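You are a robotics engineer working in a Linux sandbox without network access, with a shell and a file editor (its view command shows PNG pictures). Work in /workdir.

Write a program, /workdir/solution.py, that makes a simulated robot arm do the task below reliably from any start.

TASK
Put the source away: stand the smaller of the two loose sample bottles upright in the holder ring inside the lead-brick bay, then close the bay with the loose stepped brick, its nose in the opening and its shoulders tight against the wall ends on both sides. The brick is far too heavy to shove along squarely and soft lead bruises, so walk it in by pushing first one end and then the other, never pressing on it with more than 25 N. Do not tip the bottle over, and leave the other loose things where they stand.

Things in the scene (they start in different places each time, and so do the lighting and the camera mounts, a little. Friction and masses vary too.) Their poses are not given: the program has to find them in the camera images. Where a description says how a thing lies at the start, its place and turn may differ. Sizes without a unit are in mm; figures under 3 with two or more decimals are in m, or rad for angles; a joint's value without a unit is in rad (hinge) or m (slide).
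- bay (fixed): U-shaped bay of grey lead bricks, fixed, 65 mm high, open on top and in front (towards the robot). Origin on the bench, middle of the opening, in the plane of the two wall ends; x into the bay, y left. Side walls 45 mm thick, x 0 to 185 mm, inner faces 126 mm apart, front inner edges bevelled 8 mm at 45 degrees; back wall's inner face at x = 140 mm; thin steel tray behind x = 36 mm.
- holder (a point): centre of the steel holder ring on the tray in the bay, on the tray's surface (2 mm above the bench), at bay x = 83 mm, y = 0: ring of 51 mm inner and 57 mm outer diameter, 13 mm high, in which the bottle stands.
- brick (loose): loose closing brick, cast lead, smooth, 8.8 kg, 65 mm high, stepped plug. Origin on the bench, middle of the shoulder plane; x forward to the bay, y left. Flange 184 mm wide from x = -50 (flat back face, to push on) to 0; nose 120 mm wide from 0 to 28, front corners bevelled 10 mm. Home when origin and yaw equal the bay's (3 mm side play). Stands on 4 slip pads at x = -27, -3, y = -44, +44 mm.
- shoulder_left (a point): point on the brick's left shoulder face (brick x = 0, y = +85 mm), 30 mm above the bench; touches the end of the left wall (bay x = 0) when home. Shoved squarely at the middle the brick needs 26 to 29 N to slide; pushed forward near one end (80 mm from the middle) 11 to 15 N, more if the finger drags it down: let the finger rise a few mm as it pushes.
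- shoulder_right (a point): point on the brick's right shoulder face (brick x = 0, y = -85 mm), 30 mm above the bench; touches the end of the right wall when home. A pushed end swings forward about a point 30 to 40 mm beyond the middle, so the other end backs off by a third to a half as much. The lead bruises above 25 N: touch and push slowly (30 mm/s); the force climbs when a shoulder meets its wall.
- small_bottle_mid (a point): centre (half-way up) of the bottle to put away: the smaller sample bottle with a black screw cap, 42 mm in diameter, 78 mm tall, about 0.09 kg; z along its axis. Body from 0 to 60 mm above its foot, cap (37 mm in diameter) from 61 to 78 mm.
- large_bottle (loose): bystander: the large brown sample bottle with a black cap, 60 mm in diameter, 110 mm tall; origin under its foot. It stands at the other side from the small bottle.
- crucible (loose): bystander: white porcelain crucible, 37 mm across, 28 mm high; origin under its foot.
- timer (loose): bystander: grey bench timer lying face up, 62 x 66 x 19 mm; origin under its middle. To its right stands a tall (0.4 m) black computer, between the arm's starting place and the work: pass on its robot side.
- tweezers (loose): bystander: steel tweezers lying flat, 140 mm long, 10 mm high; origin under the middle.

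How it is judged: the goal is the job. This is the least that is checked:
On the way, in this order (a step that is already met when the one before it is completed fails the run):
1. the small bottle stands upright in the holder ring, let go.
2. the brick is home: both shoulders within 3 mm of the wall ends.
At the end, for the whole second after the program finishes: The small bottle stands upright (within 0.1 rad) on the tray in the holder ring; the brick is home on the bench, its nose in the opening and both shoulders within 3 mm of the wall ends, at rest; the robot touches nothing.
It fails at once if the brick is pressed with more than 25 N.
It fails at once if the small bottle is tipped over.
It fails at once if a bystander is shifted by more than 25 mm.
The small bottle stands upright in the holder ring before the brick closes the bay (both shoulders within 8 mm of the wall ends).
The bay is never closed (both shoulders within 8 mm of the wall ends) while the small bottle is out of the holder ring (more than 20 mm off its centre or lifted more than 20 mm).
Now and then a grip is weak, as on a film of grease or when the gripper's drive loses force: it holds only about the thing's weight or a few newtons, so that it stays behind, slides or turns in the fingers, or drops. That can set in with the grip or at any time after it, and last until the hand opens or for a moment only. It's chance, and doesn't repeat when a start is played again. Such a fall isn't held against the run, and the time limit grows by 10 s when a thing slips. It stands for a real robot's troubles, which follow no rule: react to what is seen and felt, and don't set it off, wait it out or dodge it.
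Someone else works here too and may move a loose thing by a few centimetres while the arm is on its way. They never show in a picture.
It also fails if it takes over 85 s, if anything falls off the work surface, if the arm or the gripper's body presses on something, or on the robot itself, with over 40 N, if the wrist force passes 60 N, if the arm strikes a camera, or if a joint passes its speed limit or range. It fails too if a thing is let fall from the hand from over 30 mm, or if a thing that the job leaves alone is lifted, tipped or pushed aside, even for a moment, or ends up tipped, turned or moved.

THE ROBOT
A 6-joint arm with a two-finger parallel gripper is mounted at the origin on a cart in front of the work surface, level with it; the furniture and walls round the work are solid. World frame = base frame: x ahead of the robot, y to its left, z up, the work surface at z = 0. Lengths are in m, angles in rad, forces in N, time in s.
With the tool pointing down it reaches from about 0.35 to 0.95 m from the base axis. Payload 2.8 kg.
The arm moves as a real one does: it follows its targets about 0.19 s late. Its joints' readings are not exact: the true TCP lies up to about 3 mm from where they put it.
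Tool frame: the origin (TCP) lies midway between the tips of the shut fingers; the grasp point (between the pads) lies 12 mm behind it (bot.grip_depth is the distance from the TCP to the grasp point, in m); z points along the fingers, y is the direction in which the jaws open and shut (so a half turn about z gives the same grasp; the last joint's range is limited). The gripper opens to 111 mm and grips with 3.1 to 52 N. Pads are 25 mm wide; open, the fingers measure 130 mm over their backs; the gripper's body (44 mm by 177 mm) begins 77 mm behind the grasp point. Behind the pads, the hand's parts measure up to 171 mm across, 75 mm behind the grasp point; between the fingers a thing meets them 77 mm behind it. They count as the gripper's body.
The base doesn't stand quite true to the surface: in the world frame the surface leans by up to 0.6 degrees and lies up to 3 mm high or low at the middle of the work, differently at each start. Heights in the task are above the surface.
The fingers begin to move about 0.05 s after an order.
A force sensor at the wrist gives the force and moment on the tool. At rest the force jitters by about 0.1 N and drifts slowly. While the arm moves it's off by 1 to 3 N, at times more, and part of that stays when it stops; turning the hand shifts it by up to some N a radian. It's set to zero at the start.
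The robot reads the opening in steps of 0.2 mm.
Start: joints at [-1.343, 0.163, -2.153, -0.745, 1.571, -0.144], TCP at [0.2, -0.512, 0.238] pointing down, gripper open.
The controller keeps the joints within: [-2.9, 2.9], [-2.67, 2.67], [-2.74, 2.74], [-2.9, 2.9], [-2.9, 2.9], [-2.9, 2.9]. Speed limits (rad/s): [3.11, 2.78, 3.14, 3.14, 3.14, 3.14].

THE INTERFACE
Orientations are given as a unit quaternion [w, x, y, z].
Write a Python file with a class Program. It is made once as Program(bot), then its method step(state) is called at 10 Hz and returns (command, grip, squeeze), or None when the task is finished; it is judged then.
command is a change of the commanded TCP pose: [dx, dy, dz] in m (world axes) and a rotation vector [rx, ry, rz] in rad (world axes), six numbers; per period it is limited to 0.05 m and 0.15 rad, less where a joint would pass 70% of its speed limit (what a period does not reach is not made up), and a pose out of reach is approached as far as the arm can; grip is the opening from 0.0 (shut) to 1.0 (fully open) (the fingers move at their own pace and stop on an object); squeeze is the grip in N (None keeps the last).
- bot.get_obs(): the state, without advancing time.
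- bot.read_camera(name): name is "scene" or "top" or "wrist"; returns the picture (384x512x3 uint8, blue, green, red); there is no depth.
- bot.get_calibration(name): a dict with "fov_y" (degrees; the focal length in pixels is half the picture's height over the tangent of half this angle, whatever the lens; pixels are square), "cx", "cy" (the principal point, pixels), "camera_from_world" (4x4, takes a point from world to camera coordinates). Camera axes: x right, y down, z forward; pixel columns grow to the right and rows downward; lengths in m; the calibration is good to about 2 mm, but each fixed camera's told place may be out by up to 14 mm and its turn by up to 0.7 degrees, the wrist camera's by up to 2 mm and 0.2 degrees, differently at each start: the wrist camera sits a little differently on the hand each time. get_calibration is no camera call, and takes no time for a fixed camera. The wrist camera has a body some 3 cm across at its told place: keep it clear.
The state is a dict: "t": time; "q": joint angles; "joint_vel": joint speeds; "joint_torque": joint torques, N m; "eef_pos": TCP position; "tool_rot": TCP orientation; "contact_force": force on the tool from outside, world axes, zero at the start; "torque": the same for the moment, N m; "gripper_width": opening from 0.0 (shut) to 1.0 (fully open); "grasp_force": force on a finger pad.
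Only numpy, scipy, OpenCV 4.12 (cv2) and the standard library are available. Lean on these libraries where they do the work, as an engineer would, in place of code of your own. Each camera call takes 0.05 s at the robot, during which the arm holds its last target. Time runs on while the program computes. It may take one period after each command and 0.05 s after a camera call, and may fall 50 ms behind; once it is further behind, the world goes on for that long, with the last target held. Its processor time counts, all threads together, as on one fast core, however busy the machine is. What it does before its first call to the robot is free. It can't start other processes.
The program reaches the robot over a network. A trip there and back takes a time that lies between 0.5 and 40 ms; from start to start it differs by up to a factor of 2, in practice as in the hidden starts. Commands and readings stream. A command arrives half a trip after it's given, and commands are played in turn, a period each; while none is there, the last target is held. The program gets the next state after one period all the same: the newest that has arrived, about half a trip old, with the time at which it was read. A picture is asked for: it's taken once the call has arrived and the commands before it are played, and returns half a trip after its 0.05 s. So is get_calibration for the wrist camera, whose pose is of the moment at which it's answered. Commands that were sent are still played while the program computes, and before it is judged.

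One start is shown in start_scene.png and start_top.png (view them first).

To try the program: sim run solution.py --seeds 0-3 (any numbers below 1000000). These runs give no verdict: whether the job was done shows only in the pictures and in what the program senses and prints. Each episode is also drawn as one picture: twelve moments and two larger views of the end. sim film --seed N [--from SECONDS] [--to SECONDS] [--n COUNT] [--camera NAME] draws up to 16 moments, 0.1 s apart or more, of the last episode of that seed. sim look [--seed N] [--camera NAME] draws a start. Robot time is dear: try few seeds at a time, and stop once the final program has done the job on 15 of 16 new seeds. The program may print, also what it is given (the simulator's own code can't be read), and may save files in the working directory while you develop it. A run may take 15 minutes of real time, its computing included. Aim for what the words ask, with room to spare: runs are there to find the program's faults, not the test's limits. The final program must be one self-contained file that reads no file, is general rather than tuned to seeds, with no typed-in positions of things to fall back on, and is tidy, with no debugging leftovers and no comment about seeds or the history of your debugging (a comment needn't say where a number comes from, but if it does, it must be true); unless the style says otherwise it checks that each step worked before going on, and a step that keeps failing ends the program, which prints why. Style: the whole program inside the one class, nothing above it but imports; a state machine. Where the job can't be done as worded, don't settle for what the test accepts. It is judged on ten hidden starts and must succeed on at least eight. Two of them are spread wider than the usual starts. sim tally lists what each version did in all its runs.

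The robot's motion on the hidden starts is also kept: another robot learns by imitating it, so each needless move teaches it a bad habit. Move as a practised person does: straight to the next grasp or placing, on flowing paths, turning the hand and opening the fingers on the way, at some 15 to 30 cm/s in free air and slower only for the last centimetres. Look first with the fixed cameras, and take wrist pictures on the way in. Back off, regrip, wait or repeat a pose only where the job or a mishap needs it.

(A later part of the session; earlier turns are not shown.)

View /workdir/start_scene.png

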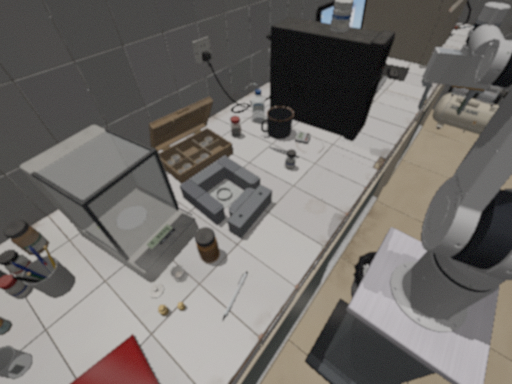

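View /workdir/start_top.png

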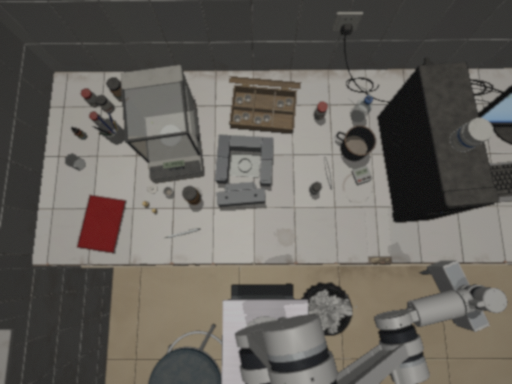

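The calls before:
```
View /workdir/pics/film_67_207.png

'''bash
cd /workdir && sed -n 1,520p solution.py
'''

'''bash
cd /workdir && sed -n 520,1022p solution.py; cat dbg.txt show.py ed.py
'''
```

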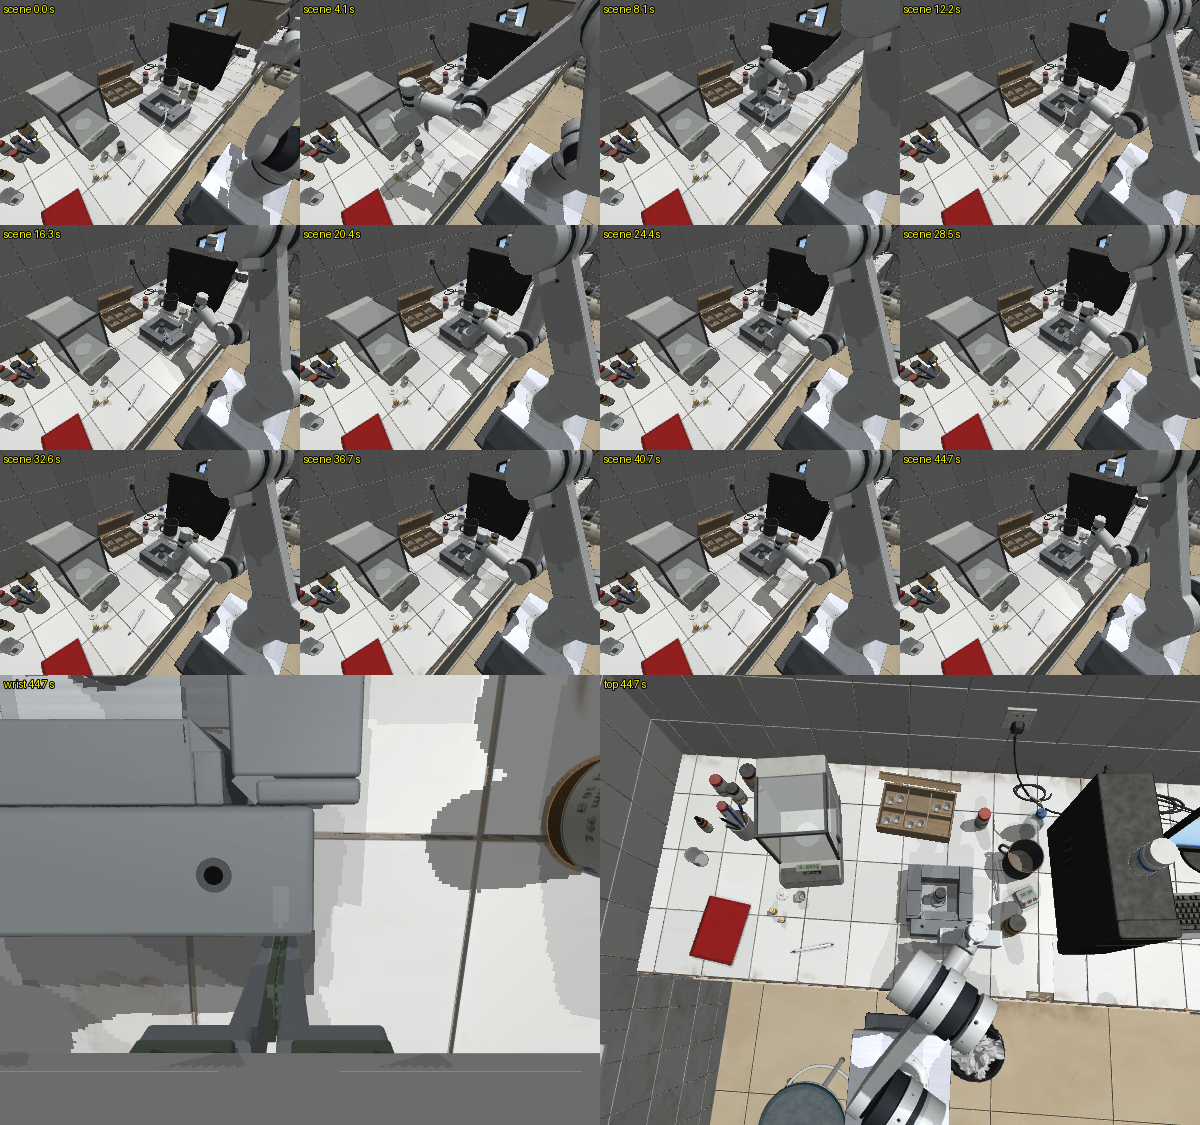

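```text
from collections import deque

import cv2
import numpy as np
from scipy import ndimage, optimize
from scipy.spatial import KDTree
from scipy.spatial.transform import Rotation


class Program:
    """Stand the small bottle in the holder ring, then walk the closing brick home.

    A state machine: step() runs the method held in self.state, which moves the commanded
    pose on by one period or enters the next state. Poses, of the hand as of things, are
    (x, y, z, yaw). The hand points down, leaning only close to the base; at yaw 0 its
    camera is on the far side.
    """

    PERIOD = 0.1
    PICTURE_TIME = 0.05

    # The things.
    LEAD_HEIGHT = 0.065
    BAY_HALF_MM = [(140, 0), (140, 63), (8, 63), (0, 71), (0, 108), (185, 108), (185, 0)]
    BRICK_HALF_MM = [(-50, 0), (-50, 92), (0, 92), (0, 60), (18, 60), (28, 50), (28, 0)]
    BRICK_HOLE = (-0.0255, 0.0545, 0.0033)  # x, y and radius of the two dark holes in its top
    BRICK_BACK = -0.050
    BRICK_END = 0.092
    HOLDER = (0.083, 0.0, 0.002)
    BOTTLE_HEIGHT = 0.078
    BOTTLE_RADIUS = 0.021
    CAP_RADIUS = 0.0177  # the black part of the cap, as the pictures show it
    CAP_BOTTOM = 0.064
    CAP_TOP = 0.0775

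    # The hand.
    FULL_OPENING = 0.111
    GRASP_OPENING = 0.072
    RELEASE_OPENING = 0.062
    SQUEEZE = 25.0
    GRASP_HEIGHT = 0.034
    HOVER_HEIGHT = 0.125  # above either bottle
    FINGER_FRONT = 0.0115
    FINGER_SIDE = 0.006

    # The arm: its plane's offset from the base axis, and the ring about (radius, height) in that
    # plane which the TCP cannot enter with the hand vertical, because the elbow is fully folded.
    ARM_OFFSET = 0.079
    FOLD_CENTRE = (0.219, 0.065)
    FOLD_RADIUS = 0.166

    # Motion. A turn of one radian counts as 0.22 m of path.
    METRIC = np.array([1.0, 1.0, 1.0, 0.22])
    FAST = 0.28
    ACCELERATION = 0.6

    # Pushing.
    PUSH_Y = 0.075
    PUSH_HEIGHT = 0.036  # high enough for the gripper's body to clear the large bottle
    PIVOT = (-0.015, 0.031)  # the brick swings about this point on the side not pushed
    STEERING = 0.008  # how far the finger's sideways drag can shift that point along x
    OFF_CENTRE = 0.0055  # beyond this the nose is likely to meet a wall's bevel
    PUSH_SPEED = 0.028
    CREEP_SPEED = 0.0022  # against a wall the force climbs by about 9 N per mm
    PUSH_LIMIT = 20.0
    LAST_STROKE = 0.0034  # a stroke opens the other shoulder by less than half its length

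    def __init__(self, bot):
        self.bot = bot
        self.bay_model = self.outline(self.BAY_HALF_MM)
        self.brick_model = self.outline(self.BRICK_HALF_MM)
        self.brick_top = self.with_holes(self.brick_model)
        self.obs = bot.get_obs()
        self.wrist_lens = bot.get_calibration("wrist")
        self.camera_from_tool = self.wrist_lens["camera_from_world"] @ self.tool_frame(self.obs)
        self.command = self.hand()
        self.sent_position = self.command[:3].copy()
        self.sent_rotation = Rotation.from_matrix(self.tool_frame(self.obs)[:3, :3])
        self.opening = self.FULL_OPENING
        self.bay_seen = False
        self.finger_front = self.FINGER_FRONT
        self.sliding_forces = []
        self.pushes = 0
        self.on_wall = False
        self.looked_at = -1.0
        self.tries = {}
        self.recent_forces = deque(maxlen=6)
        self.enter(self.survey)

    def step(self, state):
        self.obs = state
        self.recent_forces.append(state["contact_force"])
        while self.state is not None:
            running, starting, self.starting = self.state, self.starting, False
            running(starting)
            if not self.starting:
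                break
        if self.state is None:
            return None
        return self.pose_change(), self.opening / self.FULL_OPENING, self.SQUEEZE

    def pose_change(self):
        """The step towards the commanded pose, kept within what the controller takes in a period."""
        bearing = np.arctan2(self.command[1], self.command[0])
        rotation = (Rotation.from_rotvec(self.lean(self.command) * self.turn(bearing)[:, 1])
                    * Rotation.from_euler("xz", [np.pi, self.command[3]]))
        move = self.command[:3] - self.sent_position
        twist = (rotation * self.sent_rotation.inv()).as_rotvec()
        move /= max(1.0, np.linalg.norm(move) / 0.048)
        twist /= max(1.0, np.linalg.norm(twist) / 0.145)
        self.sent_position = self.sent_position + move
        self.sent_rotation = Rotation.from_rotvec(twist) * self.sent_rotation
        return np.r_[move, twist]

    def enter(self, state):
        self.state, self.starting, self.entered = state, True, self.obs["t"]

    def elapsed(self):
        return self.obs["t"] - self.entered

    def give_up(self, why):
        print("Giving up:", why)
        self.enter(None)

    def note(self, trouble, limit=3):
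        """Note a trouble; give up and return False if it keeps coming back."""
        self.tries[trouble] = self.tries.get(trouble, 0) + 1
        if self.tries[trouble] > limit:
            self.give_up(trouble)
            return False
        print(f"{self.obs['t']:.1f} s: {trouble}")
        return True

    def retry(self, state, trouble):
        if self.note(trouble):
            self.enter(state)

    # ------------------------------------------------------------------ states: the bottle

    def survey(self, starting):
        """Find everything roughly with the top camera."""
        view = self.look("top")
        if not self.find_lead(view):
            return self.retry(self.survey, "the bay and the brick are not to be seen")
        self.find_bottles(view)
        self.enter(self.choose_bottle)

    def choose_bottle(self, starting):
        """Take the likeliest spot that has not been tried."""
        if not self.candidates:
            return self.give_up("no small bottle is to be seen standing on the bench")
        self.bottle = self.candidates.pop(0)
        self.enter(self.reach)

    def reach(self, starting):
        """Fly to the bottle and down round it, correcting the aim with wrist pictures."""
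        if starting:
            self.sighted = False
            self.opening = self.GRASP_OPENING
            self.plan_reach()
        hand = self.hand()
        if (hand[2] > self.bottle[2] + self.BOTTLE_HEIGHT + 0.012 and self.picture_due(0.35)
                and self.in_view(self.bottle[:3] + [0, 0, self.BOTTLE_HEIGHT], 50)):
            seen, _ = self.find_cap(self.look(), self.bottle, 0.06)
            if seen is not None:
                if np.linalg.norm((seen - self.bottle)[:2]) > 0.015:
                    self.grasp_yaw = self.best_grasp_yaw(seen, self.grasp_yaw)
                self.bottle, self.sighted = seen, True
        goal = np.r_[self.bottle[:3] + [0, 0, self.GRASP_HEIGHT], self.grasp_yaw]
        floor = None if self.sighted and self.aimed(goal, 0.006) else self.bottle[2] + self.HOVER_HEIGHT
        if self.follow(goal, floor) and (self.settled(0.003) or self.waited > 0.6):
            self.enter(self.grasp)
        elif self.waited > 1.5 and not self.sighted:
            self.retry(self.choose_bottle, "no small bottle under the hand")

    def grasp(self, starting):
        """Close the fingers, check the grip, and note where the bottle sits in the hand."""
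        self.opening = 0.0
        gripped = abs(self.width() - 2 * self.BOTTLE_RADIUS) < 0.003
        if gripped and self.obs["grasp_force"] > 0.5 * self.SQUEEZE:
            self.held = self.to_local(self.hand(), self.bottle[:3]) * [1, 0, 1]
            self.grip_width = self.width()
            self.enter(self.carry)
        elif self.elapsed() > 0.9 and gripped:
            self.retry(self.regrip, "the grip is weak")
        elif self.elapsed() > 0.9:
            self.retry(self.recover, "the fingers missed the bottle")

    def carry(self, starting):
        """Lift the bottle over the wall and lower it to just above the ring, watching the grip."""
        goal = self.hand_at_holder(0.020)
        over = self.hand_at_holder(self.LEAD_HEIGHT + 0.024)[2]
        if starting:
            self.picked_at = self.hand()
            lift = np.r_[self.command[:2], max(over, self.command[2] + 0.03), self.command[3]]
            above = np.r_[goal[:2], lift[2], goal[3]]
            self.plan([(lift, 0.2, 0.03), (above, self.FAST, 0.03), (goal, 0.12, 0)], 0.04)
        if self.hand_empty():
            return self.retry(self.recover, "the bottle slipped out")
        hand = self.hand()
        near = np.linalg.norm((hand - goal)[:2]) < 0.09
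        narrowed = self.width() < self.grip_width - 0.002
        weak = self.obs["grasp_force"] < 0.3 * self.SQUEEZE
        slid = 0.0
        if narrowed or (hand[2] > self.picked_at[2] + 0.04 and self.picture_due(0.4)
                        and (near or self.looked_at < self.entered)):
            view = self.look()
            self.grip_width = self.width()
            slid = self.track_held_bottle(view)
            if near:
                self.hide_bottle(view, self.to_world(view["hand"], self.held))
                self.track_bay(view)
        if (weak or narrowed or slid > 0.008) and np.linalg.norm((hand - self.picked_at)[:2]) < 0.03 and not near:
            return self.retry(self.check_slip, "the bottle is slipping")
        goal = self.hand_at_holder(0.020)
        floor = None if self.bay_seen and self.aimed(goal, 0.008) else over - 0.008
        if goal[2] - self.path[-1, 2] - self.shift[2] > 0.010:
            floor = np.inf  # the bottle hangs lower than planned: rise before going on
        if self.follow(goal, floor):
            self.enter(self.set_down)
        elif self.waited > 2.0 and not self.bay_seen:
            self.give_up("the wrist camera cannot make out the bay")

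    def set_down(self, starting):
        """Lower the bottle into the ring until the tray is felt."""
        if starting:
            self.zero_force()
        if self.hand_empty():
            return self.retry(self.recover, "the bottle slipped out")
        pressed = self.force()[2] > 4.0
        if self.foot_height() > 0.008 and (pressed or self.width() < self.grip_width - 0.002):
            self.grip_width = self.width()
            self.track_held_bottle(self.look())
            if pressed and self.foot_height() > 0.008:
                return self.retry(self.carry, "the bottle came down on the ring")
        if pressed or self.foot_height() < -0.005:
            return self.enter(self.release)
        left = self.command[2] - self.hand_at_holder(0)[2]
        self.command[2] -= np.clip(3 * left, 0.012, 0.04) * self.PERIOD

    def release(self, starting):
        """Stop pressing, and open the fingers just clear of the bottle."""
        if starting:
            self.command[2] = self.hand()[2]
            self.opening = self.RELEASE_OPENING
        if self.width() > self.RELEASE_OPENING - 0.008:
            self.enter(self.withdraw)
        elif self.elapsed() > 2.0:
            self.give_up("the fingers do not open")

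    def withdraw(self, starting):
        """Rise out of the bay and swing down behind the brick, checking bottle and brick."""
        over = self.bay[2] + self.BOTTLE_HEIGHT + 0.028
        if starting:
            self.bottle_checked = self.brick_seen = False
            self.side = self.first_side()
            goal = self.finger_at(self.brick, 0.016)
            lift = np.r_[self.command[:2], over, self.command[3]]
            self.plan([(lift, 0.2, 0.022), (np.r_[goal[:2], over, goal[3]], self.FAST, 0.03), (goal, 0.15, 0)], 0.02)
        hand = self.hand()
        holder = self.to_world(self.bay, self.HOLDER)
        if not self.bottle_checked and hand[2] > 0.07:
            view = self.look()
            seen, _ = self.find_cap(view, np.r_[holder, 0], 0.04)
            if seen is None or not self.in_ring(seen):
                return self.retry(self.recover, "the bottle is not in the ring")
            self.bottle_checked = True
            self.hide_bottle(view, holder)
            self.track_bay(view)
        behind = self.to_local(self.bay, hand[:3])[0]
        if behind < 0.04:
            self.opening = 0.0
        if behind < -0.01 and hand[2] > 0.08 and self.picture_due(0.4):
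            view = self.look()
            self.brick_seen |= self.track_brick(view, 0.045)
        goal = self.finger_at(self.brick, 0.016)
        floor = None if self.brick_seen and self.aimed(goal, 0.006) else over - 0.012
        if self.follow(goal, floor):
            self.enter(self.push)
        elif self.waited > 2.0 and not self.brick_seen:
            self.give_up("the wrist camera cannot make out the brick")

    # ------------------------------------------------------------------ states: after a slip or a miss

    def check_slip(self, starting):
        """Stop, and see whether the bottle has stayed on the bench or hangs in the fingers."""
        if self.hand_empty():
            return self.enter(self.recover)
        if self.elapsed() > 0.35:
            self.track_held_bottle(self.look())
            lifted = self.hand()[2] + self.held[2] - self.bottle[2]
            self.enter(self.put_back if lifted > 0.004 else self.regrip)

    def put_back(self, starting):
        """Stand a slipping bottle where it came from, to take a fresh grip."""
        standing = self.bottle[2] - self.held[2]
        if starting:
            self.zero_force()
            goal = np.r_[self.picked_at[:2], standing + 0.004, self.command[3]]
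            self.plan([(np.r_[goal[:2], self.command[2], goal[3]], 0.1, 0.02), (goal, 0.1, 0)], 0.012)
        if self.hand_empty():
            return self.enter(self.recover)
        if self.force()[2] > 5.0 or self.hand()[2] < standing - 0.002:
            return self.enter(self.regrip)
        if self.progress < self.lengths[-1] - 1e-4:
            self.follow()
        else:
            self.command[2] -= 0.012 * self.PERIOD

    def regrip(self, starting):
        """Open the fingers round the standing bottle, see that it is there, and grasp again."""
        if starting:
            self.opening = self.GRASP_OPENING
            self.command[2] = self.hand()[2]
            self.sighted = False
        if not self.sighted:
            if self.width() < self.GRASP_OPENING - 0.008 and self.elapsed() < 1.0:
                return
            seen, _ = self.find_cap(self.look(), self.bottle, 0.012)
            if seen is None:
                return self.enter(self.recover)
            self.bottle, self.sighted = seen, True
            self.plan([(np.r_[seen[:3] + [0, 0, self.GRASP_HEIGHT], self.command[3]], 0.1, 0)])
        if self.follow() and (self.settled(0.003) or self.waited > 0.6):
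            self.enter(self.grasp)

    def recover(self, starting):
        """Let go, rise to where the camera overlooks the spot, and find the bottle again."""
        if starting:
            self.opening = self.GRASP_OPENING
            self.lost_at = self.hand()
            self.command[2] = max(self.command[2], self.lost_at[2])
            self.plan([(np.r_[self.lost_at[:2], 0.17, self.command[3]], 0.2, 0)])
        if self.width() < 2 * self.BOTTLE_RADIUS + 0.008 and self.elapsed() < 1.0:
            return
        if not (self.follow() and self.waited > 0.15):
            return
        view = self.look()
        found = [self.find_cap(view, np.r_[self.lost_at[:2], self.bay[2] + height, 0], 0.13)
                 for height in (0.0, self.LEAD_HEIGHT)]
        bottle, _ = max(found, key=lambda result: result[1])
        if bottle is None:
            return self.enter(self.stand_aside)
        self.bottle = bottle
        self.track_bay(view)
        self.enter(self.withdraw if self.in_ring(bottle) else self.reach)

    def stand_aside(self, starting):
        """Take the arm out of the top camera's way and survey the bench again."""
        if starting:
            bearing = -0.7 * np.sign(self.command[1] or 1.0)
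            self.plan([(np.array([0.42 * np.cos(bearing), 0.42 * np.sin(bearing), 0.2, 0.0]), self.FAST, 0)])
        if self.follow():
            self.find_bottles(self.look("top"))
            self.retry(self.choose_bottle, "the bottle was not standing near the hand")

    # ------------------------------------------------------------------ states: the brick

    def push(self, starting):
        """Push one end forward, slowing as its shoulder nears the wall.

        A long stroke stops just short of the wall; a short one creeps on until the wall is felt."""
        if starting:
            self.zero_force()
            self.plan_push()
            self.felt = []
        force = self.force()
        forward = -force @ self.turn(self.bay[3])[:, 0]
        hand_left = self.stroke_left(self.hand())
        self.felt.append((hand_left, forward))
        self.commanded_left.append(self.stroke_left(self.command))
        # The arm is three periods behind its commands, and gives way under the load.
        behind = hand_left - self.commanded_left[0]
        give = min(behind, 0.0035) if forward > 7.0 and len(self.felt) > 3 else min(behind, 0.0) + 0.0013
        left = self.commanded_left[-1] + give
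        self.blocked = np.linalg.norm(force) > self.PUSH_LIMIT or (left < 0.003 and forward > self.wall_force())
        if self.blocked or left < (-0.004 if self.short_stroke else self.margin):
            return self.enter(self.ease_off)
        tight_spot = np.min(self.tight_spots[self.tight_spots > self.along - 0.005], initial=np.inf)
        speed = min(self.braking_speed(left - self.margin), self.braking_speed(tight_spot - self.along))
        self.along += np.clip(speed, self.CREEP_SPEED, self.PUSH_SPEED) * self.PERIOD
        self.command = np.array([np.interp(self.along, self.push_lengths, c) for c in self.push_path.T])

    def ease_off(self, starting):
        """Take the load off the brick, then see how it stands before the finger has left it."""
        if starting:
            self.command[:2] = self.hand()[:2]
            self.retreat = iter((0.003, 0.006))
        distance = next(self.retreat, None)
        if distance is None:
            return self.enter(self.assess)
        self.command[:3] -= distance * self.turn(self.brick[3])[:, 0]

    def assess(self, starting):
        """See where the brick has got to, and either finish or go to the other end."""
        view = self.look()
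        self.brick = min(self.push_poses, key=lambda pose: abs(self.stroke_left(view["hand"], pose)))
        left, forward = np.array(self.felt).T
        if self.track_brick(view, 0.008):
            self.track_wall(view)
            if forward[-1] > 5.0:  # the finger is touching, so any slack is an error in its offset
                slack = self.stroke_left(view["hand"], self.brick)
                self.finger_front += np.clip(slack, -0.004, 0.004) * (0.5 if self.pushes else 1.0)
        elif not self.note("the wrist camera has lost the brick"):
            return
        self.pushes += 1
        pushed, other = self.gaps(self.brick)[::self.side]
        untouched = left[:np.argmax(forward > 5.0) + 1]
        stroke = np.mean(untouched[-2:]) - left[-1]
        other_was_on_wall, self.on_wall = self.on_wall, self.blocked and pushed < 0.002
        if self.on_wall:
            self.bay[:3] -= 0.6 * pushed * self.turn(self.bay[3])[:, 0]
            if other_was_on_wall and stroke < self.LAST_STROKE and other - pushed < 0.005:
                print(f"Brick home after {self.pushes} pushes, the last of {1000 * stroke:.1f} mm.")
                return self.enter(self.leave)
        if not self.blocked:
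            self.sliding_forces += list(forward[forward > 5.0])
        if self.pushes >= 14:
            return self.give_up("the brick will not go home")
        self.side = -self.side
        self.enter(self.change_ends)

    def change_ends(self, starting):
        """Glide along behind the brick to its other end."""
        if starting:
            here = self.to_local(self.brick, self.command[:3])
            there = self.finger_at(self.brick, 0.016)
            back = [here[0] + self.stroke_left(self.command, self.brick) - 0.019, here[1], self.PUSH_HEIGHT]
            self.plan([(np.r_[self.to_world(self.brick, back), there[3]], 0.15, 0.02),
                       (there, self.FAST, 0.02), (self.finger_at(self.brick, 0.006), 0.1, 0)], self.PUSH_SPEED)
        if self.follow():
            self.enter(self.push)

    def leave(self, starting):
        """Draw the finger clear of the brick."""
        if starting:
            self.plan([(np.r_[self.to_world(self.command, [-0.025, 0, 0.015]), self.command[3]], 0.15, 0)])
        if self.follow():
            self.enter(None)

    # ------------------------------------------------------------------ planning the pushes

    def gaps(self, brick):
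        """How far the left and right outer shoulder corners are from the plane of the wall ends."""
        corners = self.to_world(brick, [[0, self.BRICK_END, 0], [0, -self.BRICK_END, 0]])
        return -self.to_local(self.bay, corners)[:, 0]

    def aside(self, brick):
        """How far the middle of the brick's pads is to the left of the bay's centre line."""
        return self.to_local(self.bay, self.to_world(brick, [self.PIVOT[0], 0, 0]))[1]

    def first_side(self):
        """The end to push first (1 is left): the trailing one, or the one that lies too far out."""
        left, right = self.gaps(self.brick)
        aside = self.aside(self.brick)
        if abs(aside) > self.OFF_CENTRE and (left - right) * np.sign(aside) > -0.015:
            return 1 if aside > 0 else -1
        return 1 if left > right else -1

    def stroke_left(self, hand, brick=None):
        """How far the shut fingers are from the brick's back, by default at the end of this push."""
        brick = self.brick_goal if brick is None else brick
        skew = brick[3] - self.bay[3]
        front = self.finger_front + np.tan(self.lean(hand)) * (self.bay[2] + self.LEAD_HEIGHT - hand[2])
        depth = front * np.cos(skew) + self.FINGER_SIDE * abs(np.sin(skew))
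        return self.BRICK_BACK - depth - self.to_local(brick, hand[:3])[0]

    def finger_at(self, brick, distance=0.0):
        """The hand's pose with the shut fingers at a distance behind the end to be pushed."""
        point = [self.BRICK_BACK - self.finger_front - distance, self.side * self.PUSH_Y, 0.0]
        hand = np.r_[self.to_world(brick, point)[:2], self.bay[2] + self.PUSH_HEIGHT, self.bay[3]]
        for _ in range(2):
            hand[:3] += (self.stroke_left(hand, brick) - distance) * self.turn(brick[3])[:, 0]
        return hand

    def wall_force(self):
        """A push clearly harder than the brick has needed to slide."""
        if not self.sliding_forces:
            return self.PUSH_LIMIT
        return np.clip(np.percentile(self.sliding_forces, 75) + 4.0, 14.5, 18.5)

    def braking_speed(self, distance):
        change = 0.05 * self.PERIOD
        return np.sqrt(change ** 2 / 4 + 2 * 0.05 * max(distance, 0.0)) - change / 2

    def nose_clearance(self, brick):
        """The least distance between the nose and the wall on the pushed side."""
        clearances = []
        for half, pose, corners, other in ((self.BAY_HALF_MM, self.bay, self.BRICK_HALF_MM[4:6], brick),
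                                           (self.BRICK_HALF_MM[3:], brick, self.BAY_HALF_MM[2:4], self.bay)):
            polygon = np.float32(half + [(x, -y) for x, y in half[::-1]])
            points = np.array([(x, self.side * y, 0) for x, y in corners]) / 1000
            clearances += [-cv2.pointPolygonTest(polygon, (x, y), True)
                           for x, y, _ in 1000 * self.to_local(pose, self.to_world(other, points))]
        return min(clearances) / 1000

    def swing(self, pivot_x, angle):
        """The brick's pose after the pushed end has swung forward by an angle."""
        pivot = np.array([pivot_x, -self.side * self.PIVOT[1], 0.0])
        yaw = self.brick[3] - self.side * angle
        return np.r_[self.to_world(self.brick, pivot) - self.turn(yaw) @ pivot, yaw]

    def swing_to_wall(self, pivot_x):
        return optimize.brentq(lambda angle: self.gaps(self.swing(pivot_x, angle))[::self.side][0], -0.4, 1.1)

    def plan_push(self):
        """The finger's arc for one push: rising, and drawn sideways to steer the nose to the middle."""
        angle = max(self.swing_to_wall(self.PIVOT[0]), 0.002)
        aside = self.aside(self.swing(self.PIVOT[0], angle))
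        # The brick walks along its own heading: while it is far off centre, never head it further out.
        to_square = self.side * (self.brick[3] - self.bay[3])
        only_square = -self.side * aside > self.OFF_CENTRE and to_square > 0.06
        aside -= np.clip(aside, -0.0007, 0.0007)
        steer = np.clip(-aside / (max(angle, 0.2) * self.STEERING), -1, 1)
        pivot_x = self.PIVOT[0] + self.side * steer * self.STEERING
        angle = to_square if only_square else self.swing_to_wall(pivot_x)
        self.brick_goal = self.swing(pivot_x, angle)
        self.push_poses = [self.swing(pivot_x, a) for a in np.arange(0, max(angle, 0) + 0.1, 0.01)]
        arc = np.array([self.finger_at(pose) for pose in self.push_poses])
        pushed = np.r_[0, np.cumsum(np.linalg.norm(np.diff(arc[:, :2], axis=0), axis=1))]
```

```text
        pushed = np.r_[0, np.cumsum(np.linalg.norm(np.diff(arc[:, :2], axis=0), axis=1))]
        onset = 1 - np.exp(-pushed / 0.007)
        arc[:, 2] += (0.004 * onset + 0.03 * pushed) * (1 - 0.4 * abs(steer))
        arc[:, :3] += 0.004 * steer * onset[:, None] * [self.turn(pose[3])[:, 1] for pose in self.push_poses]
        self.push_path = np.vstack([self.command, arc])
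        self.push_lengths = np.r_[0, np.cumsum(np.linalg.norm(np.diff(self.push_path[:, :2], axis=0), axis=1))]
        clearance = np.array([self.nose_clearance(pose) for pose in self.push_poses])
        self.tight_spots = self.push_lengths[1:-1][(clearance[1:] < 0.001) & (np.diff(clearance) < 0)]
        self.short_stroke = not only_square and self.gaps(self.brick)[::self.side][0] < 0.016
        # How far short of the wall to slow to a creep: less as its place becomes better known.
        self.margin = (0.003, 0.0018, 0.0013, 0.0013, 0.0009)[min(self.pushes, 4)]
        self.along = 0.0
        self.commanded_left = deque(maxlen=3)

    # ------------------------------------------------------------------ planning the grasp

    def hand_at_holder(self, height):
        """The hand's pose with the held bottle's foot at a height over the ring's centre."""
        foot = self.to_world(self.bay, self.HOLDER) + [0, 0, height]
        return np.r_[foot - self.turn(self.bay[3]) @ self.held, self.bay[3]]

    def foot_height(self):
        return self.hand()[2] - self.hand_at_holder(0)[2]

    def clearance(self, tree, poses, discs):
        """Least distance from obstacle points to discs (x, y, radius) carried by the hand."""
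        discs = np.array(discs)
        centres = ((poses[:, :1] + 1j * poses[:, 1:2])
                   + np.exp(1j * poses[:, 3:]) * (discs[:, 0] + 1j * discs[:, 1]))
        distances = tree.query(np.dstack([centres.real, centres.imag]), distance_upper_bound=0.15)[0]
        return np.min(distances - discs[:, 2])

    def crowding(self, poses):
        """Cost of bringing the hand's body, wrist or camera near the tall computer or over bulky things."""
        body = [(0, 0, 0.05), (0, 0.068, 0.03), (0, -0.068, 0.03), (0.075, 0, 0.025)]
        return (30 * max(0.0, 0.045 - self.clearance(self.computer, poses, body))
                + 10 * max(0.0, 0.005 - self.clearance(self.bulky, poses, body)))

    def grasp_costs(self, bottle, yaws):
        """Cost of each yaw of the grasp: crowding, and open fingers near the lead."""
        lead = np.vstack([self.to_world(self.bay, self.bay_model[0]),
                          self.to_world(self.brick, self.brick_model[0])])
        lead = KDTree(lead[:, :2])
        fingers = [(0, side * (self.GRASP_OPENING / 2 + 0.003), 0.015) for side in (1, -1)]
        poses = [np.array([[*bottle[:3], yaw]]) for yaw in yaws]
        return np.array([self.crowding(p) + 30 * max(0.0, 0.02 - self.clearance(lead, p, fingers))
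                         for p in poses])

    def grasp_yaws(self, bottle):
        return np.arctan2(bottle[1], bottle[0]) + np.linspace(-2.6, 2.6, 41)

    def best_grasp_yaw(self, bottle, present):
        yaws = np.r_[present, self.grasp_yaws(bottle)]
        return yaws[np.argmin(self.grasp_costs(bottle, yaws) + 0.3 * np.abs(yaws - present))]

    def plan_reach(self):
        """Choose the grasp's yaw and the shortest sweep that keeps clear of the tall things."""
        yaws = self.grasp_yaws(self.bottle)
        turning = 0.05 * np.abs(yaws - self.command[3]) + 0.1 * np.abs(yaws - self.bay[3])
        self.grasp_yaw = yaws[np.argmin(self.grasp_costs(self.bottle, yaws) + turning)]
        goal = np.r_[self.bottle[:3] + [0, 0, self.GRASP_HEIGHT], self.grasp_yaw]
        above = np.r_[goal[:2], self.bottle[2] + self.HOVER_HEIGHT + 0.025, goal[3]]
        length = np.linalg.norm((above - self.command)[:2])
        options = []
        for bow in np.linspace(-0.3, 0.3, 9) * length:
            for turned in (0.5, 0.75, 1.0):
                via = (self.command + above) / 2
                via[:2] *= 1 + bow / np.linalg.norm(via[:2])
                via[3] = self.command[3] + turned * (goal[3] - self.command[3])
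                route = [(via, self.FAST, 1.0), (above, self.FAST, 0.045), (goal, 0.13, 0)]
                poses = self.round_off(route)[0]
                cramped = max(0.0, 0.42 - np.linalg.norm(poses[:, :2], axis=1).min())
                travel = np.linalg.norm(np.diff(poses * self.METRIC, axis=0), axis=1).sum()
                options.append((travel + self.crowding(poses[::2]) + 3 * cramped, route))
        self.plan(min(options, key=lambda option: option[0])[1])

    # ------------------------------------------------------------------ motion

    def lean(self, pose):
        """The tilt of the fingers towards the base that keeps a near pose within reach."""
        radius = np.sqrt(pose[0] ** 2 + pose[1] ** 2 - self.ARM_OFFSET ** 2)
        rise = pose[2] - self.FOLD_CENTRE[1]
        nearest = self.FOLD_CENTRE[0] + np.sqrt(max(self.FOLD_RADIUS ** 2 - rise ** 2, 0.0)) + 0.008
        return 0.008 * np.logaddexp(0, (nearest - radius) / 0.008) / 0.23

    def round_off(self, route):
        """Poses and speed limits along a route of (pose, speed up to it, corner radius)."""
        corners = np.array([self.command] + [pose for pose, _, _ in route])
        legs = np.diff(corners, axis=0)
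        lengths = np.linalg.norm(legs * self.METRIC, axis=1) + 1e-9
        u = np.linspace(0, 1, 13)[1:, None]
        poses, limits = [corners[:1]], [[route[0][1]]]
        for k, (corner, speed, radius) in enumerate(route):
            start = poses[-1][-1]
            room = np.linalg.norm((corner - start) * self.METRIC)
            cut = min(radius, 0.98 * room, 0.7 * lengths[k + 1]) if radius else 0.0
            entry = corner - legs[k] / lengths[k] * cut
            poses.append(start + u * (entry - start))
            limits.append([speed] * len(u))
            if radius:
                exit_ = corner + legs[k + 1] / lengths[k + 1] * cut
                poses.append((1 - u) ** 2 * entry + 2 * u * (1 - u) * corner + u ** 2 * exit_)
                bend = np.linalg.norm((legs[k + 1] / lengths[k + 1] - legs[k] / lengths[k]) * self.METRIC)
                cornering = np.sqrt(2 * self.ACCELERATION * cut / (bend + 1e-6))
                limits.append([min(max(speed, route[k + 1][1]), max(cornering, 0.02))] * len(u))
        return np.vstack(poses), np.concatenate(limits)

    def plan(self, route, exit_speed=0.0):
        self.path, self.limits = self.round_off(route)
        steps = np.linalg.norm(np.diff(self.path * self.METRIC, axis=0), axis=1)
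        self.lengths = np.r_[0, np.cumsum(steps + 1e-9)]
        self.exit_speed = exit_speed
        self.progress = self.speed = self.waited = 0.0
        self.shift = np.zeros(4)

    def aimed(self, goal, tolerance):
        return np.linalg.norm((goal - self.path[-1] - self.shift) * self.METRIC) < tolerance

    def follow(self, goal=None, floor=None):
        """Advance along the planned path, bending it to end at goal; True once at its end.

        With a floor, the final descent waits above that height."""
        stop, last_speed = self.lengths[-1], self.exit_speed
        arrived = self.progress > stop - 1e-4
        if floor is not None:
            high = self.path[:, 2] + self.shift[2] >= floor
            stop, last_speed = max(self.progress, np.max(self.lengths[high], initial=0.0)), 0.0
        ahead = (self.lengths > self.progress) & (self.lengths <= stop)
        limits = np.r_[self.limits[ahead], last_speed]
        distances = np.r_[self.lengths[ahead], stop] - self.progress
        change = self.ACCELERATION * self.PERIOD
        braking = np.sqrt((limits + change / 2) ** 2 + 2 * self.ACCELERATION * distances) - change / 2
        self.speed = min(self.speed + change, braking.min(), max(limits[0], 0.02), distances[-1] / self.PERIOD)
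        self.progress += self.speed * self.PERIOD
        self.waited = self.waited + self.PERIOD if self.speed < 1e-3 else 0.0
        if goal is not None:
            error = goal - self.path[-1] - self.shift
            size = np.linalg.norm(error * self.METRIC) + 1e-9
            self.shift += error / size * min(size, 0.001 + 0.4 * size, 0.014)
        self.command = np.array([np.interp(self.progress, self.lengths, c) for c in self.path.T]) + self.shift
        return arrived

    # ------------------------------------------------------------------ senses

    @staticmethod
    def tool_frame(obs):
        frame = np.eye(4)
        frame[:3, :3] = Rotation.from_quat(obs["tool_rot"], scalar_first=True).as_matrix()
        frame[:3, 3] = obs["eef_pos"]
        return frame

    @staticmethod
    def pose_of(frame):
        return np.r_[frame[:3, 3], np.arctan2(frame[1, 0], frame[0, 0])]

    def hand(self):
        return self.pose_of(self.tool_frame(self.obs))

    def width(self):
        return self.obs["gripper_width"] * self.FULL_OPENING

    def hand_empty(self):
        return self.width() < 2 * self.CAP_RADIUS - 0.004

    def zero_force(self):
        self.force_zero = np.median(self.recent_forces, axis=0)

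    def force(self):
        return self.obs["contact_force"] - self.force_zero

    def settled(self, tolerance):
        return np.linalg.norm(self.obs["eef_pos"] - self.command[:3]) < tolerance

    def picture_due(self, interval):
        return self.obs["t"] - self.looked_at > interval

    def in_view(self, point, margin):
        """Whether a point is in the part of the wrist picture that the hand leaves free."""
        pose = self.camera_from_tool @ np.linalg.inv(self.tool_frame(self.obs))
        u, v = self.project(self.camera(self.wrist_lens, pose), point)
        return margin < u < 512 - margin and 0.6 * margin < v < 300

    def look(self, name="wrist"):
        """Take a picture. A wrist view gets the hand's pose at that moment and masks the fingers."""
        before = self.bot.get_obs()
        picture = self.bot.read_camera(name)
        self.obs = after = self.bot.get_obs()
        self.looked_at = after["t"]
        if name != "wrist":
            lens = self.bot.get_calibration(name)
            return self.make_view(picture, lens, lens["camera_from_world"])
        late = np.clip(1 - self.PICTURE_TIME / max(after["t"] - before["t"], 1e-3), 0, 1)
        tool = self.tool_frame(before) * (1 - late) + self.tool_frame(after) * late
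        view = self.make_view(picture, self.wrist_lens, self.camera_from_tool @ np.linalg.inv(tool))
        view["hand"] = self.pose_of(tool)
        view["clear"][330:] = 0
        for side in (1, -1):
            inner = self.width() / 2 - 0.003
            finger = [(x, side * (inner + y), z) for z, front, thick in ((0.002, 0.014, 0.014), (-0.08, 0.018, 0.026))
                      for x in (front, -front) for y in (0, thick)]
            knuckle = [(x, side * y, -0.07) for x in (0.018, -0.018) for y in (inner, 0.09)]
            for part in (finger, knuckle):
                self.hide(view, np.array(part) @ tool[:3, :3].T + tool[:3, 3])
        return view

    # ------------------------------------------------------------------ finding things

    def find_lead(self, view):
        """Find the bay and the brick in the top picture."""
        points, normals = self.bay_model
        ahead = np.array([0.6, 0.0, 0.0, 0.0])
        self.bay, _ = self.search(view, (points[::3], normals[::3]), ahead, 0.24,
                                  np.arange(-0.5, 0.51, 0.05), 0.004, True)
        self.bay, bay_score = self.search(view, self.silhouette(view, self.bay_model, self.bay, 0.0), self.bay,
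                                          0.03, np.arange(-0.06, 0.061, 0.02), 0.003, True)
        before = np.r_[self.to_world(self.bay, [-0.05, 0, 0]), self.bay[3]]
        self.brick, brick_score = self.search(view, self.silhouette(view, self.brick_model, before, 0.0), before,
                                              0.05, np.arange(-0.45, 0.46, 0.03), 0.003, True)
        return min(bay_score, brick_score) > 0.25

    def find_bottles(self, view):
        """Map the bulky things in the top picture and rank the cap-sized dark spots."""
        cell = 0.004
        plane = self.grid([0.25, -0.8, 0.0], (175, 400), cell)
        x, y, _ = np.moveaxis(self.to_local(self.bay, plane), 2, 0)
        lead = (np.abs(x - 0.045) < 0.17) & (np.abs(y) < 0.125)
        brightness = self.sample(view, plane)
        bench = np.percentile(brightness[np.abs(y) < 0.45], 70)
        bulky, black = (self.large_areas((brightness < bench - darker) & ~lead) for darker in (0.25, 0.75))
        self.bulky, self.computer = (KDTree(plane[area & ~ndimage.binary_erosion(area)][:, :2])
                                     for area in (bulky, black))

        plane[..., 2] = self.BOTTLE_HEIGHT
        shade = bench - self.sample(view, plane)
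        colour = cv2.blur(self.sample(view, plane, "colour").astype(np.float32), (5, 5))
        tint = np.ptp(colour, axis=2) / (colour.max(axis=2) + 10)
        radius = np.hypot(*np.mgrid[-10:11, -10:11]) * cell
        inside = ndimage.percentile_filter(shade, 25, footprint=radius < 0.014)
        beside = ndimage.percentile_filter(shade, 55, footprint=np.abs(radius - 0.027) < 0.002)
        around = ndimage.percentile_filter(shade, 80, footprint=np.abs(radius - 0.038) < 0.002)
        ground = np.maximum(np.maximum(beside, around), 0)  # more than a shadow's worth means another thing
        score = np.minimum(inside, 1.0) - ground - np.maximum(ground - 0.5, 0) - 2 * np.maximum(tint - 0.15, 0)
        score[lead | (plane[..., 0] < 0.34) | (x > 0.2) | (np.abs(y) > 0.6)] = 0
        score = cv2.GaussianBlur(score, (0, 0), 0.8)
        peaks = (score == ndimage.maximum_filter(score, 15)) & (score > 0.15)
        self.candidates = [np.r_[p[:2], 0.0, 0.0] for p in plane[peaks][np.argsort(-score[peaks])[:3]]]

    @staticmethod
    def large_areas(mask):
        return ndimage.binary_opening(ndimage.binary_closing(mask, iterations=2), np.ones((3, 3)), iterations=12)

    def cap_outline(self, view, bottle):
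        normals = self.circle(48)
        rim = normals * self.CAP_RADIUS + [0, 0, self.CAP_TOP]
        return self.silhouette(view, (rim, normals), bottle, self.CAP_BOTTOM)

    def bottle_outline(self, view, bottle):
        """The edges of the whole upright bottle, and which of them are sure to be darker inside."""
        rim, normals = self.cap_outline(view, bottle)
        near = rim[:, 2] < self.CAP_TOP
        towards = self.to_local(bottle, view["eye"]) * [1, 1, 0]
        across = np.cross(towards, [0, 0, 1]) / np.linalg.norm(towards)
        sides = np.repeat([across, -across], 5, axis=0)
        heights = np.tile(np.linspace(0.008, 0.048, 5), 2)[:, None]
        parts = [(rim[near], normals[near], True),
                 (rim[~near], normals[~near], False),
                 (normals[near] * (self.CAP_RADIUS - 0.001) + [0, 0, self.CAP_TOP], -normals[near], True),
                 (normals[near] * self.BOTTLE_RADIUS + [0, 0, 0.003], normals[near], False),
< truncated lines 269-301 >
...if share < 0.5:
            return 0.0
        before, self.held = self.held, self.to_local(view["hand"], bottle[:3])
        return before[2] - self.held[2]

    def hide_bottle(self, view, foot):
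        rim = foot + self.circle(12) * (self.BOTTLE_RADIUS + 0.004)
        self.hide(view, np.vstack([rim, rim + [0, 0, self.BOTTLE_HEIGHT]]))

    def distinct(self, view, model, pose, other_model, other_pose):
        """The part of an outline not to be confused with its own foot line or with another part."""
        points, normals = model
        eye = self.to_local(pose, view["eye"])
        side_seen = np.sum((eye - points) * normals, axis=1) * self.LEAD_HEIGHT / eye[2]
        others = KDTree(self.to_world(other_pose, other_model[0])[:, :2])
        apart = others.query(self.to_world(pose, points)[:, :2])[0] > 0.004
        keep = apart & ((side_seen < 0.0008) | (side_seen > 0.0035))
        return points[keep], normals[keep]

    def track_bay(self, view):
        """Update the bay's pose from a wrist picture that shows enough of it."""
        pose, spread = self.bay, np.array([0.003, 0.003, 0.002, 0.008])
        if not self.bay_seen:
            pose, _ = self.search(view, self.bay_model, pose, 0.045, np.arange(-0.06, 0.061, 0.02), 0.0015, False)
            spread = np.array([0.01, 0.01, 0.004, 0.05])
        model = self.distinct(view, self.bay_model, pose, self.brick_model, self.brick)
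        pose, sighted, share = self.refine(view, model, pose, pose, spread, False)
        if share > 0.6 and sighted > (60 if self.bay_seen else 90):
            if not self.bay_seen:
                self.brick = np.r_[self.to_world(pose, self.to_local(self.bay, self.brick[:3])),
                                   self.brick[3] + pose[3] - self.bay[3]]
            self.bay, self.bay_seen = pose, True

    def track_wall(self, view):
        """Correct the bay's position, not its yaw, from a close picture of one wall end."""
        model = self.distinct(view, self.bay_model, self.bay, self.brick_model, self.brick)
        spread = np.array([0.0015, 0.002, 0.0005, 1e-4])
        pose, sighted, share = self.refine(view, model, self.bay, self.bay, spread, False, (0.003, 0.0015))
        if share > 0.7 and sighted > 15:
            self.bay = pose

    def track_brick(self, view, reach):
        """Update the brick's pose from a wrist picture; False if it cannot be made out."""
        guess = np.r_[self.brick[:2], self.bay[2], self.brick[3]]
        pose, _ = self.search(view, self.brick_top, guess, reach, np.linspace(-4, 4, 9) * reach,
                              0.001 if reach < 0.02 else 0.0015, False)
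        points, normals = self.distinct(view, self.brick_top, pose, self.bay_model, self.bay)
        keep = self.to_local(self.bay, self.to_world(pose, points))[:, 0] < 0.02  # well short of the tray's edge
        spread = np.array([0.005, 0.005, 0.001, 0.05])
        pose, sighted, share = self.refine(view, (points[keep], normals[keep]), pose, pose, spread, False)
        if share < 0.6 or sighted < 25:
            return False
        self.brick = pose
        return True

    # ------------------------------------------------------------------ geometry

    @staticmethod
    def turn(yaw):
        c, s = np.cos(yaw), np.sin(yaw)
        return np.array([[c, -s, 0.0], [s, c, 0.0], [0.0, 0.0, 1.0]])

    def to_world(self, pose, points):
        return np.asarray(points, float) @ self.turn(pose[3]).T + pose[:3]

    def to_local(self, pose, points):
        return (np.asarray(points, float) - pose[:3]) @ self.turn(pose[3])

    def outline(self, half):
        """Points and outward normals along the top edges of a mirror-symmetric lead part."""
        points, normals = [], []
        corners = np.array(half) / 1000
        for a, b in zip(corners[:-1], corners[1:]):
            length = np.linalg.norm(b - a)
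            along = (b - a) / length
            for s in np.linspace(0.003, length - 0.003, max(2, int(length / 0.004))):
                x, y = a + s * along + 0.0004 * np.array([along[1], -along[0]])  # the edges are rounded
                for side in (1, -1):
                    points.append([x, side * y, self.LEAD_HEIGHT])
                    normals.append([-along[1], side * along[0], 0.0])
        return np.array(points), np.array(normals)

    def with_holes(self, model):
        x, y, radius = self.BRICK_HOLE
        ring = self.circle(20)
        holes = [ring * radius + [x, side * y, self.LEAD_HEIGHT] for side in (1, -1)]
        return np.vstack([model[0], *holes]), np.vstack([model[1], ring, ring])

    @staticmethod
    def circle(count):
        angle = np.linspace(0, 2 * np.pi, count, endpoint=False)
        return np.c_[np.cos(angle), np.sin(angle), np.zeros(count)]

    def silhouette(self, view, model, pose, bottom):
        """An upright part's outline against its background: sides that face the camera end at bottom."""
        points, normals = model[0].copy(), model[1]
        facing = np.sum((self.to_local(pose, view["eye"]) - points) * normals, axis=1) > 0
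        points[facing, 2] = bottom
        return points, normals

    # ------------------------------------------------------------------ pictures

    @staticmethod
    def camera(lens, camera_from_world):
        return {"f": 192 / np.tan(np.radians(lens["fov_y"]) / 2),
                "centre": np.array([lens["cx"], lens["cy"]]),
                "pose": camera_from_world,
                "eye": np.linalg.inv(camera_from_world)[:3, 3]}

    def make_view(self, picture, lens, camera_from_world):
        """A camera with its picture, the picture's log brightness, and a mask of its usable pixels."""
        grey = cv2.cvtColor(picture.astype(np.float32), cv2.COLOR_BGR2GRAY)
        return {**self.camera(lens, camera_from_world),
                "colour": picture,
                "log": np.log(cv2.GaussianBlur(grey, (0, 0), 0.7) + 8),
                "clear": np.pad(np.ones(np.subtract(grey.shape, 8), np.uint8), 4)}

    @staticmethod
    def project(view, points):
        p = points @ view["pose"][:3, :3].T + view["pose"][:3, 3]
        return view["f"] * p[..., :2] / np.maximum(p[..., 2:], 1e-3) + view["centre"]

    def sample(self, view, points, layer="log"):
        """A picture's values at a 2-D array of world points."""
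        uv = self.project(view, points).astype(np.float32)
        if layer == "clear":
            return cv2.remap(view[layer], uv, None, cv2.INTER_NEAREST) > 0
        return cv2.remap(view[layer], uv, None, cv2.INTER_LINEAR, borderMode=cv2.BORDER_REPLICATE)

    def hide(self, view, points):
        """Mark the convex hull of some world points as blocking the view."""
        hull = cv2.convexHull(np.round(self.project(view, points)).astype(np.int32))
        cv2.fillConvexPoly(view["clear"], hull, 0)

    @staticmethod
    def grid(corner, shape, cell):
        i, j = np.indices(shape)
        return np.dstack([i * cell, j * cell, np.zeros(shape)]) + corner

    def search(self, view, model, pose, reach, yaws, cell, dark):
        """Best match of an outline within reach of a pose, as (pose, score).

        dark, for all points or for each: it is darker inside the edge; otherwise that may go either way."""
        points, normals = model
        order = np.where(dark, 1, 2) * np.ones(len(points), int)
        n = int(reach / cell)
        height = pose[2] + points[:, 2].max()
        half = int((np.linalg.norm(points[:, :2], axis=1).max() + 0.6 * np.ptp(points[:, 2])) / cell) + n + 8
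        corner = np.r_[pose[:2] - half * cell, height]
        plane = self.grid(corner, (2 * half + 1,) * 2, cell)
        flat = cv2.GaussianBlur(self.sample(view, plane), (0, 0), 1.0)
        gx, gy = np.gradient(flat)
        size = np.hypot(gx, gy) + 1e-6
        strength = size / (size + 0.02) * self.sample(view, plane, "clear")
        direction = (gx + 1j * gy) / size
        fields = np.array([strength * direction, strength * direction ** 2], np.complex64)
        windows = np.lib.stride_tricks.sliding_window_view(fields, (2 * n + 1,) * 2, axis=(1, 2))
        best = (pose, -1.0)
        for yaw in pose[3] + np.asarray(yaws):
            rays = self.to_world(np.r_[pose[:3], yaw], points) - view["eye"]
            on_plane = view["eye"] + rays * (height - view["eye"][2]) / rays[:, 2:]
            i, j = np.clip(np.round((on_plane - corner)[:, :2] / cell).astype(int) - n,
                           0, windows.shape[1] - 1).T
            wanted = ((normals[:, 0] + 1j * normals[:, 1]) * np.exp(1j * yaw)) ** order
            score = np.tensordot(wanted.conj().astype(np.complex64), windows[order - 1, i, j], 1).real / len(i)
            at = np.unravel_index(score.argmax(), score.shape)
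            if score[at] > best[1]:
                best = (np.r_[pose[:2] + (np.array(at) - n) * cell, pose[2], yaw], score[at])
        return best

    def refine(self, view, model, pose, prior, spread, dark, spans=(0.004, 0.002, 0.0012)):
        """Fit an outline to the nearest edges: (pose, points in sight, share of them on an edge).

        The fit is drawn towards the pose prior, whose standard deviations are spread."""
        points, normals = model
        for span in spans:
            offsets = np.linspace(-span - 0.001, span + 0.001, 2 * round(span / 0.00025) + 9)
            at, out = self.to_world(pose, points), normals @ self.turn(pose[3]).T
            lines = at[:, None] + offsets[:, None] * out[:, None]
            sight = self.sample(view, lines, "clear").all(axis=1)
            along = 0.0007 * np.cross(out, [0, 0, 1])[:, None]
            profile = sum(self.sample(view, lines + k * along) for k in (-1, 0, 1)) / 3
            slope = ndimage.gaussian_filter1d(profile, 1.5, axis=1, order=1) * 4
            slope = slope if dark else np.abs(slope)
            peak = (slope > np.roll(slope, 1, 1)) & (slope >= np.roll(slope, -1, 1))
            merit = np.where(peak & (np.abs(offsets) <= span), slope, 0)
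            pick = (merit * np.exp(-(offsets / span) ** 2)).argmax(axis=1)
            found = sight & (merit[np.arange(len(pick)), pick] > 0.035)
            if found.sum() < 12:
                return prior, sight.sum(), 0.0
            rays = (at + offsets[pick, None] * out)[found] - view["eye"]

            def misses(q):
                p = self.to_world(q, points[found])
                edge = view["eye"] + rays * (p[:, 2:] - view["eye"][2]) / rays[:, 2:]
                return np.sum((edge - p) * out[found], axis=1)

            scale = span / 3
            fit = optimize.least_squares(
                lambda u: np.r_[np.arcsinh(misses(prior + u * spread) / scale) * scale / 0.0015, u],
                (pose - prior) / spread, method="lm", max_nfev=30, xtol=1e-3, ftol=1e-3)
            pose = prior + fit.x * spread
        return pose, sight.sum(), np.sum(np.abs(misses(pose)) < 0.001) / sight.sum()


Base = Program
import pickle, time, os, traceback
class Program(Base):
    def __init__(s, bot):
        s.L=[]; s.V=[]; s.ev=[]
        super().__init__(bot)
        s.tag='%d'%(abs(bot.get_calibration('top')['camera_from_world'][0,3])*1e7%1e4)
        print('tag',s.tag)
    def look(s,name='wrist'):
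        v=super().look(name)
        s.V.append(dict(t=s.obs['t'],state=s.state.__name__,name=name,obs=s.obs,fits=[],**{k:v[k] for k in v if k!='log'}))
        return v
    def refine(s,view,model,pose,*a,**k):
        r=super().refine(view,model,pose,*a,**k)
        s.V[-1]['fits'].append((model,pose,r)); return r
    def enter(s,state):
        e=(round(s.obs['t'],2),state.__name__ if state else None)
        if e[1] in('change_ends','leave'): e+=((s.gaps(s.brick)*1e3).round(1).tolist(),round(1e3*float(s.to_local(s.bay,s.to_world(s.brick,[-.015,0,0]))[1]),1))
        if e[1] in('change_ends','leave'): e+=('F%.1f'%max(np.linalg.norm(l['contact_force']-s.force_zero) for l in s.L[-len(s.felt)-2:]),'B' if s.blocked else '', 'n%.1f'%(1e3*s.nose_clearance(s.brick)))
        if e[1]=='push' and s.pushes==0: e+=((s.gaps(s.brick)*1e3).round(1).tolist(),round(1e3*float(s.to_local(s.bay,s.to_world(s.brick,[-.015,0,0]))[1]),1))
        if e[1]=='withdraw': e+=((1e3*(s.to_world(s.hand(),s.held)-s.to_world(s.bay,s.HOLDER))).round(1).tolist(),)
        if e[1] not in('assess','ease_off','choose_bottle','survey') and not(e[1]=='push' and s.pushes): s.ev.append(e)
        pass; super().enter(state)
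    def step(s,st):
        try: r=super().step(st)
        except Exception:
            print(traceback.format_exc()); r=None
        s.L.append(dict(st,state=s.state.__name__ if s.state else None,cmd=s.command.copy(),**{k:np.copy(getattr(s,k)) for k in('along','force_zero','bay','brick','bottle','held','side','finger_front') if getattr(s,k,None) is not None}))
        if r is None or (st['t']>0 and len(s.L)%10==0):
            pickle.dump((s.L,s.ev),open(f'/workdir/d/L{s.tag}.pkl','wb'))
        if len(s.V)>getattr(s,'nv',0):
            with open(f'/workdir/d/V{s.tag}.pkl','ab' if getattr(s,'nv',0) else 'wb') as f:
                for v in s.V[getattr(s,'nv',0):]: pickle.dump(v,f)
            s.nv=len(s.V)
        if r is None: print(' '.join(str(e).replace("'",'') for e in s.ev))
        return r
import pickle,sys,cv2,numpy as np
from solution import Program
np.set_printoptions(precision=1,suppress=True,linewidth=200)
p=Program.__new__(Program)
def views(tag):
    V=[];f=open(f'd/V{tag}.pkl','rb')
    try:
        while 1: V.append(pickle.load(f))
    except EOFError: return V
def log(tag): return pickle.load(open(f'd/L{tag}.pkl','rb'))[0]
if __name__=='__main__':
    tag=sys.argv[1]; t0,t1=float(sys.argv[3]),float(sys.argv[4])
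    if sys.argv[2]=='v':
        o=[]
        for v in views(tag):
            if not t0<=v['t']<=t1: continue
            im=(255*(v['colour']/255.)**0.65).astype('u1'); im[cv2.Canny(v['clear']*255,1,1)>0]=(0,200,200)
            for m,q0,(q,n,sh) in v['fits']:
                print(round(v['t'],2),v['state'],len(m[0]),q0*1e3,q*1e3,n,round(sh,2))
                for u in p.project(v,p.to_world(q,m[0])): cv2.circle(im,tuple(int(round(x)) for x in u),1,(0,0,255) if sh<.6 else (0,255,0),-1)
            cv2.putText(im,f"{v['t']:.1f} {v['state']}",(5,375),0,.7,(255,255,255),2); o.append(im)
        o=o[:20]; o+=[o[0]*0]*(-len(o)%4)
        cv2.imwrite('m.png',np.vstack([np.hstack(o[i:i+4]) for i in range(0,len(o),4)]))
    else:
        for l in log(tag):
            if t0<=l['t']<=t1: print('%.2f'%l['t'],l['state'],l['cmd']*1e3,l['eef_pos']*1e3,'F',l['contact_force'],'w%.1f g%.1f'%(l['gripper_width']*111,l['grasp_force']),*(['%.1f'%(l['along']*1e3)] if l['state']=='push' else []))
s=open('solution.py').read()
def rep(a,b):
    global s
    assert s.count(a)>=1,a
    s=s.replace(a,b)
def block(a,b,new):
    global s
    i=s.index(a); j=s.index(b,i); s=s[:i]+new+s[j:]
def save(): open('solution.py','w').write(s); open('dev.py','w').write(s+open('dbg.txt').read())
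```

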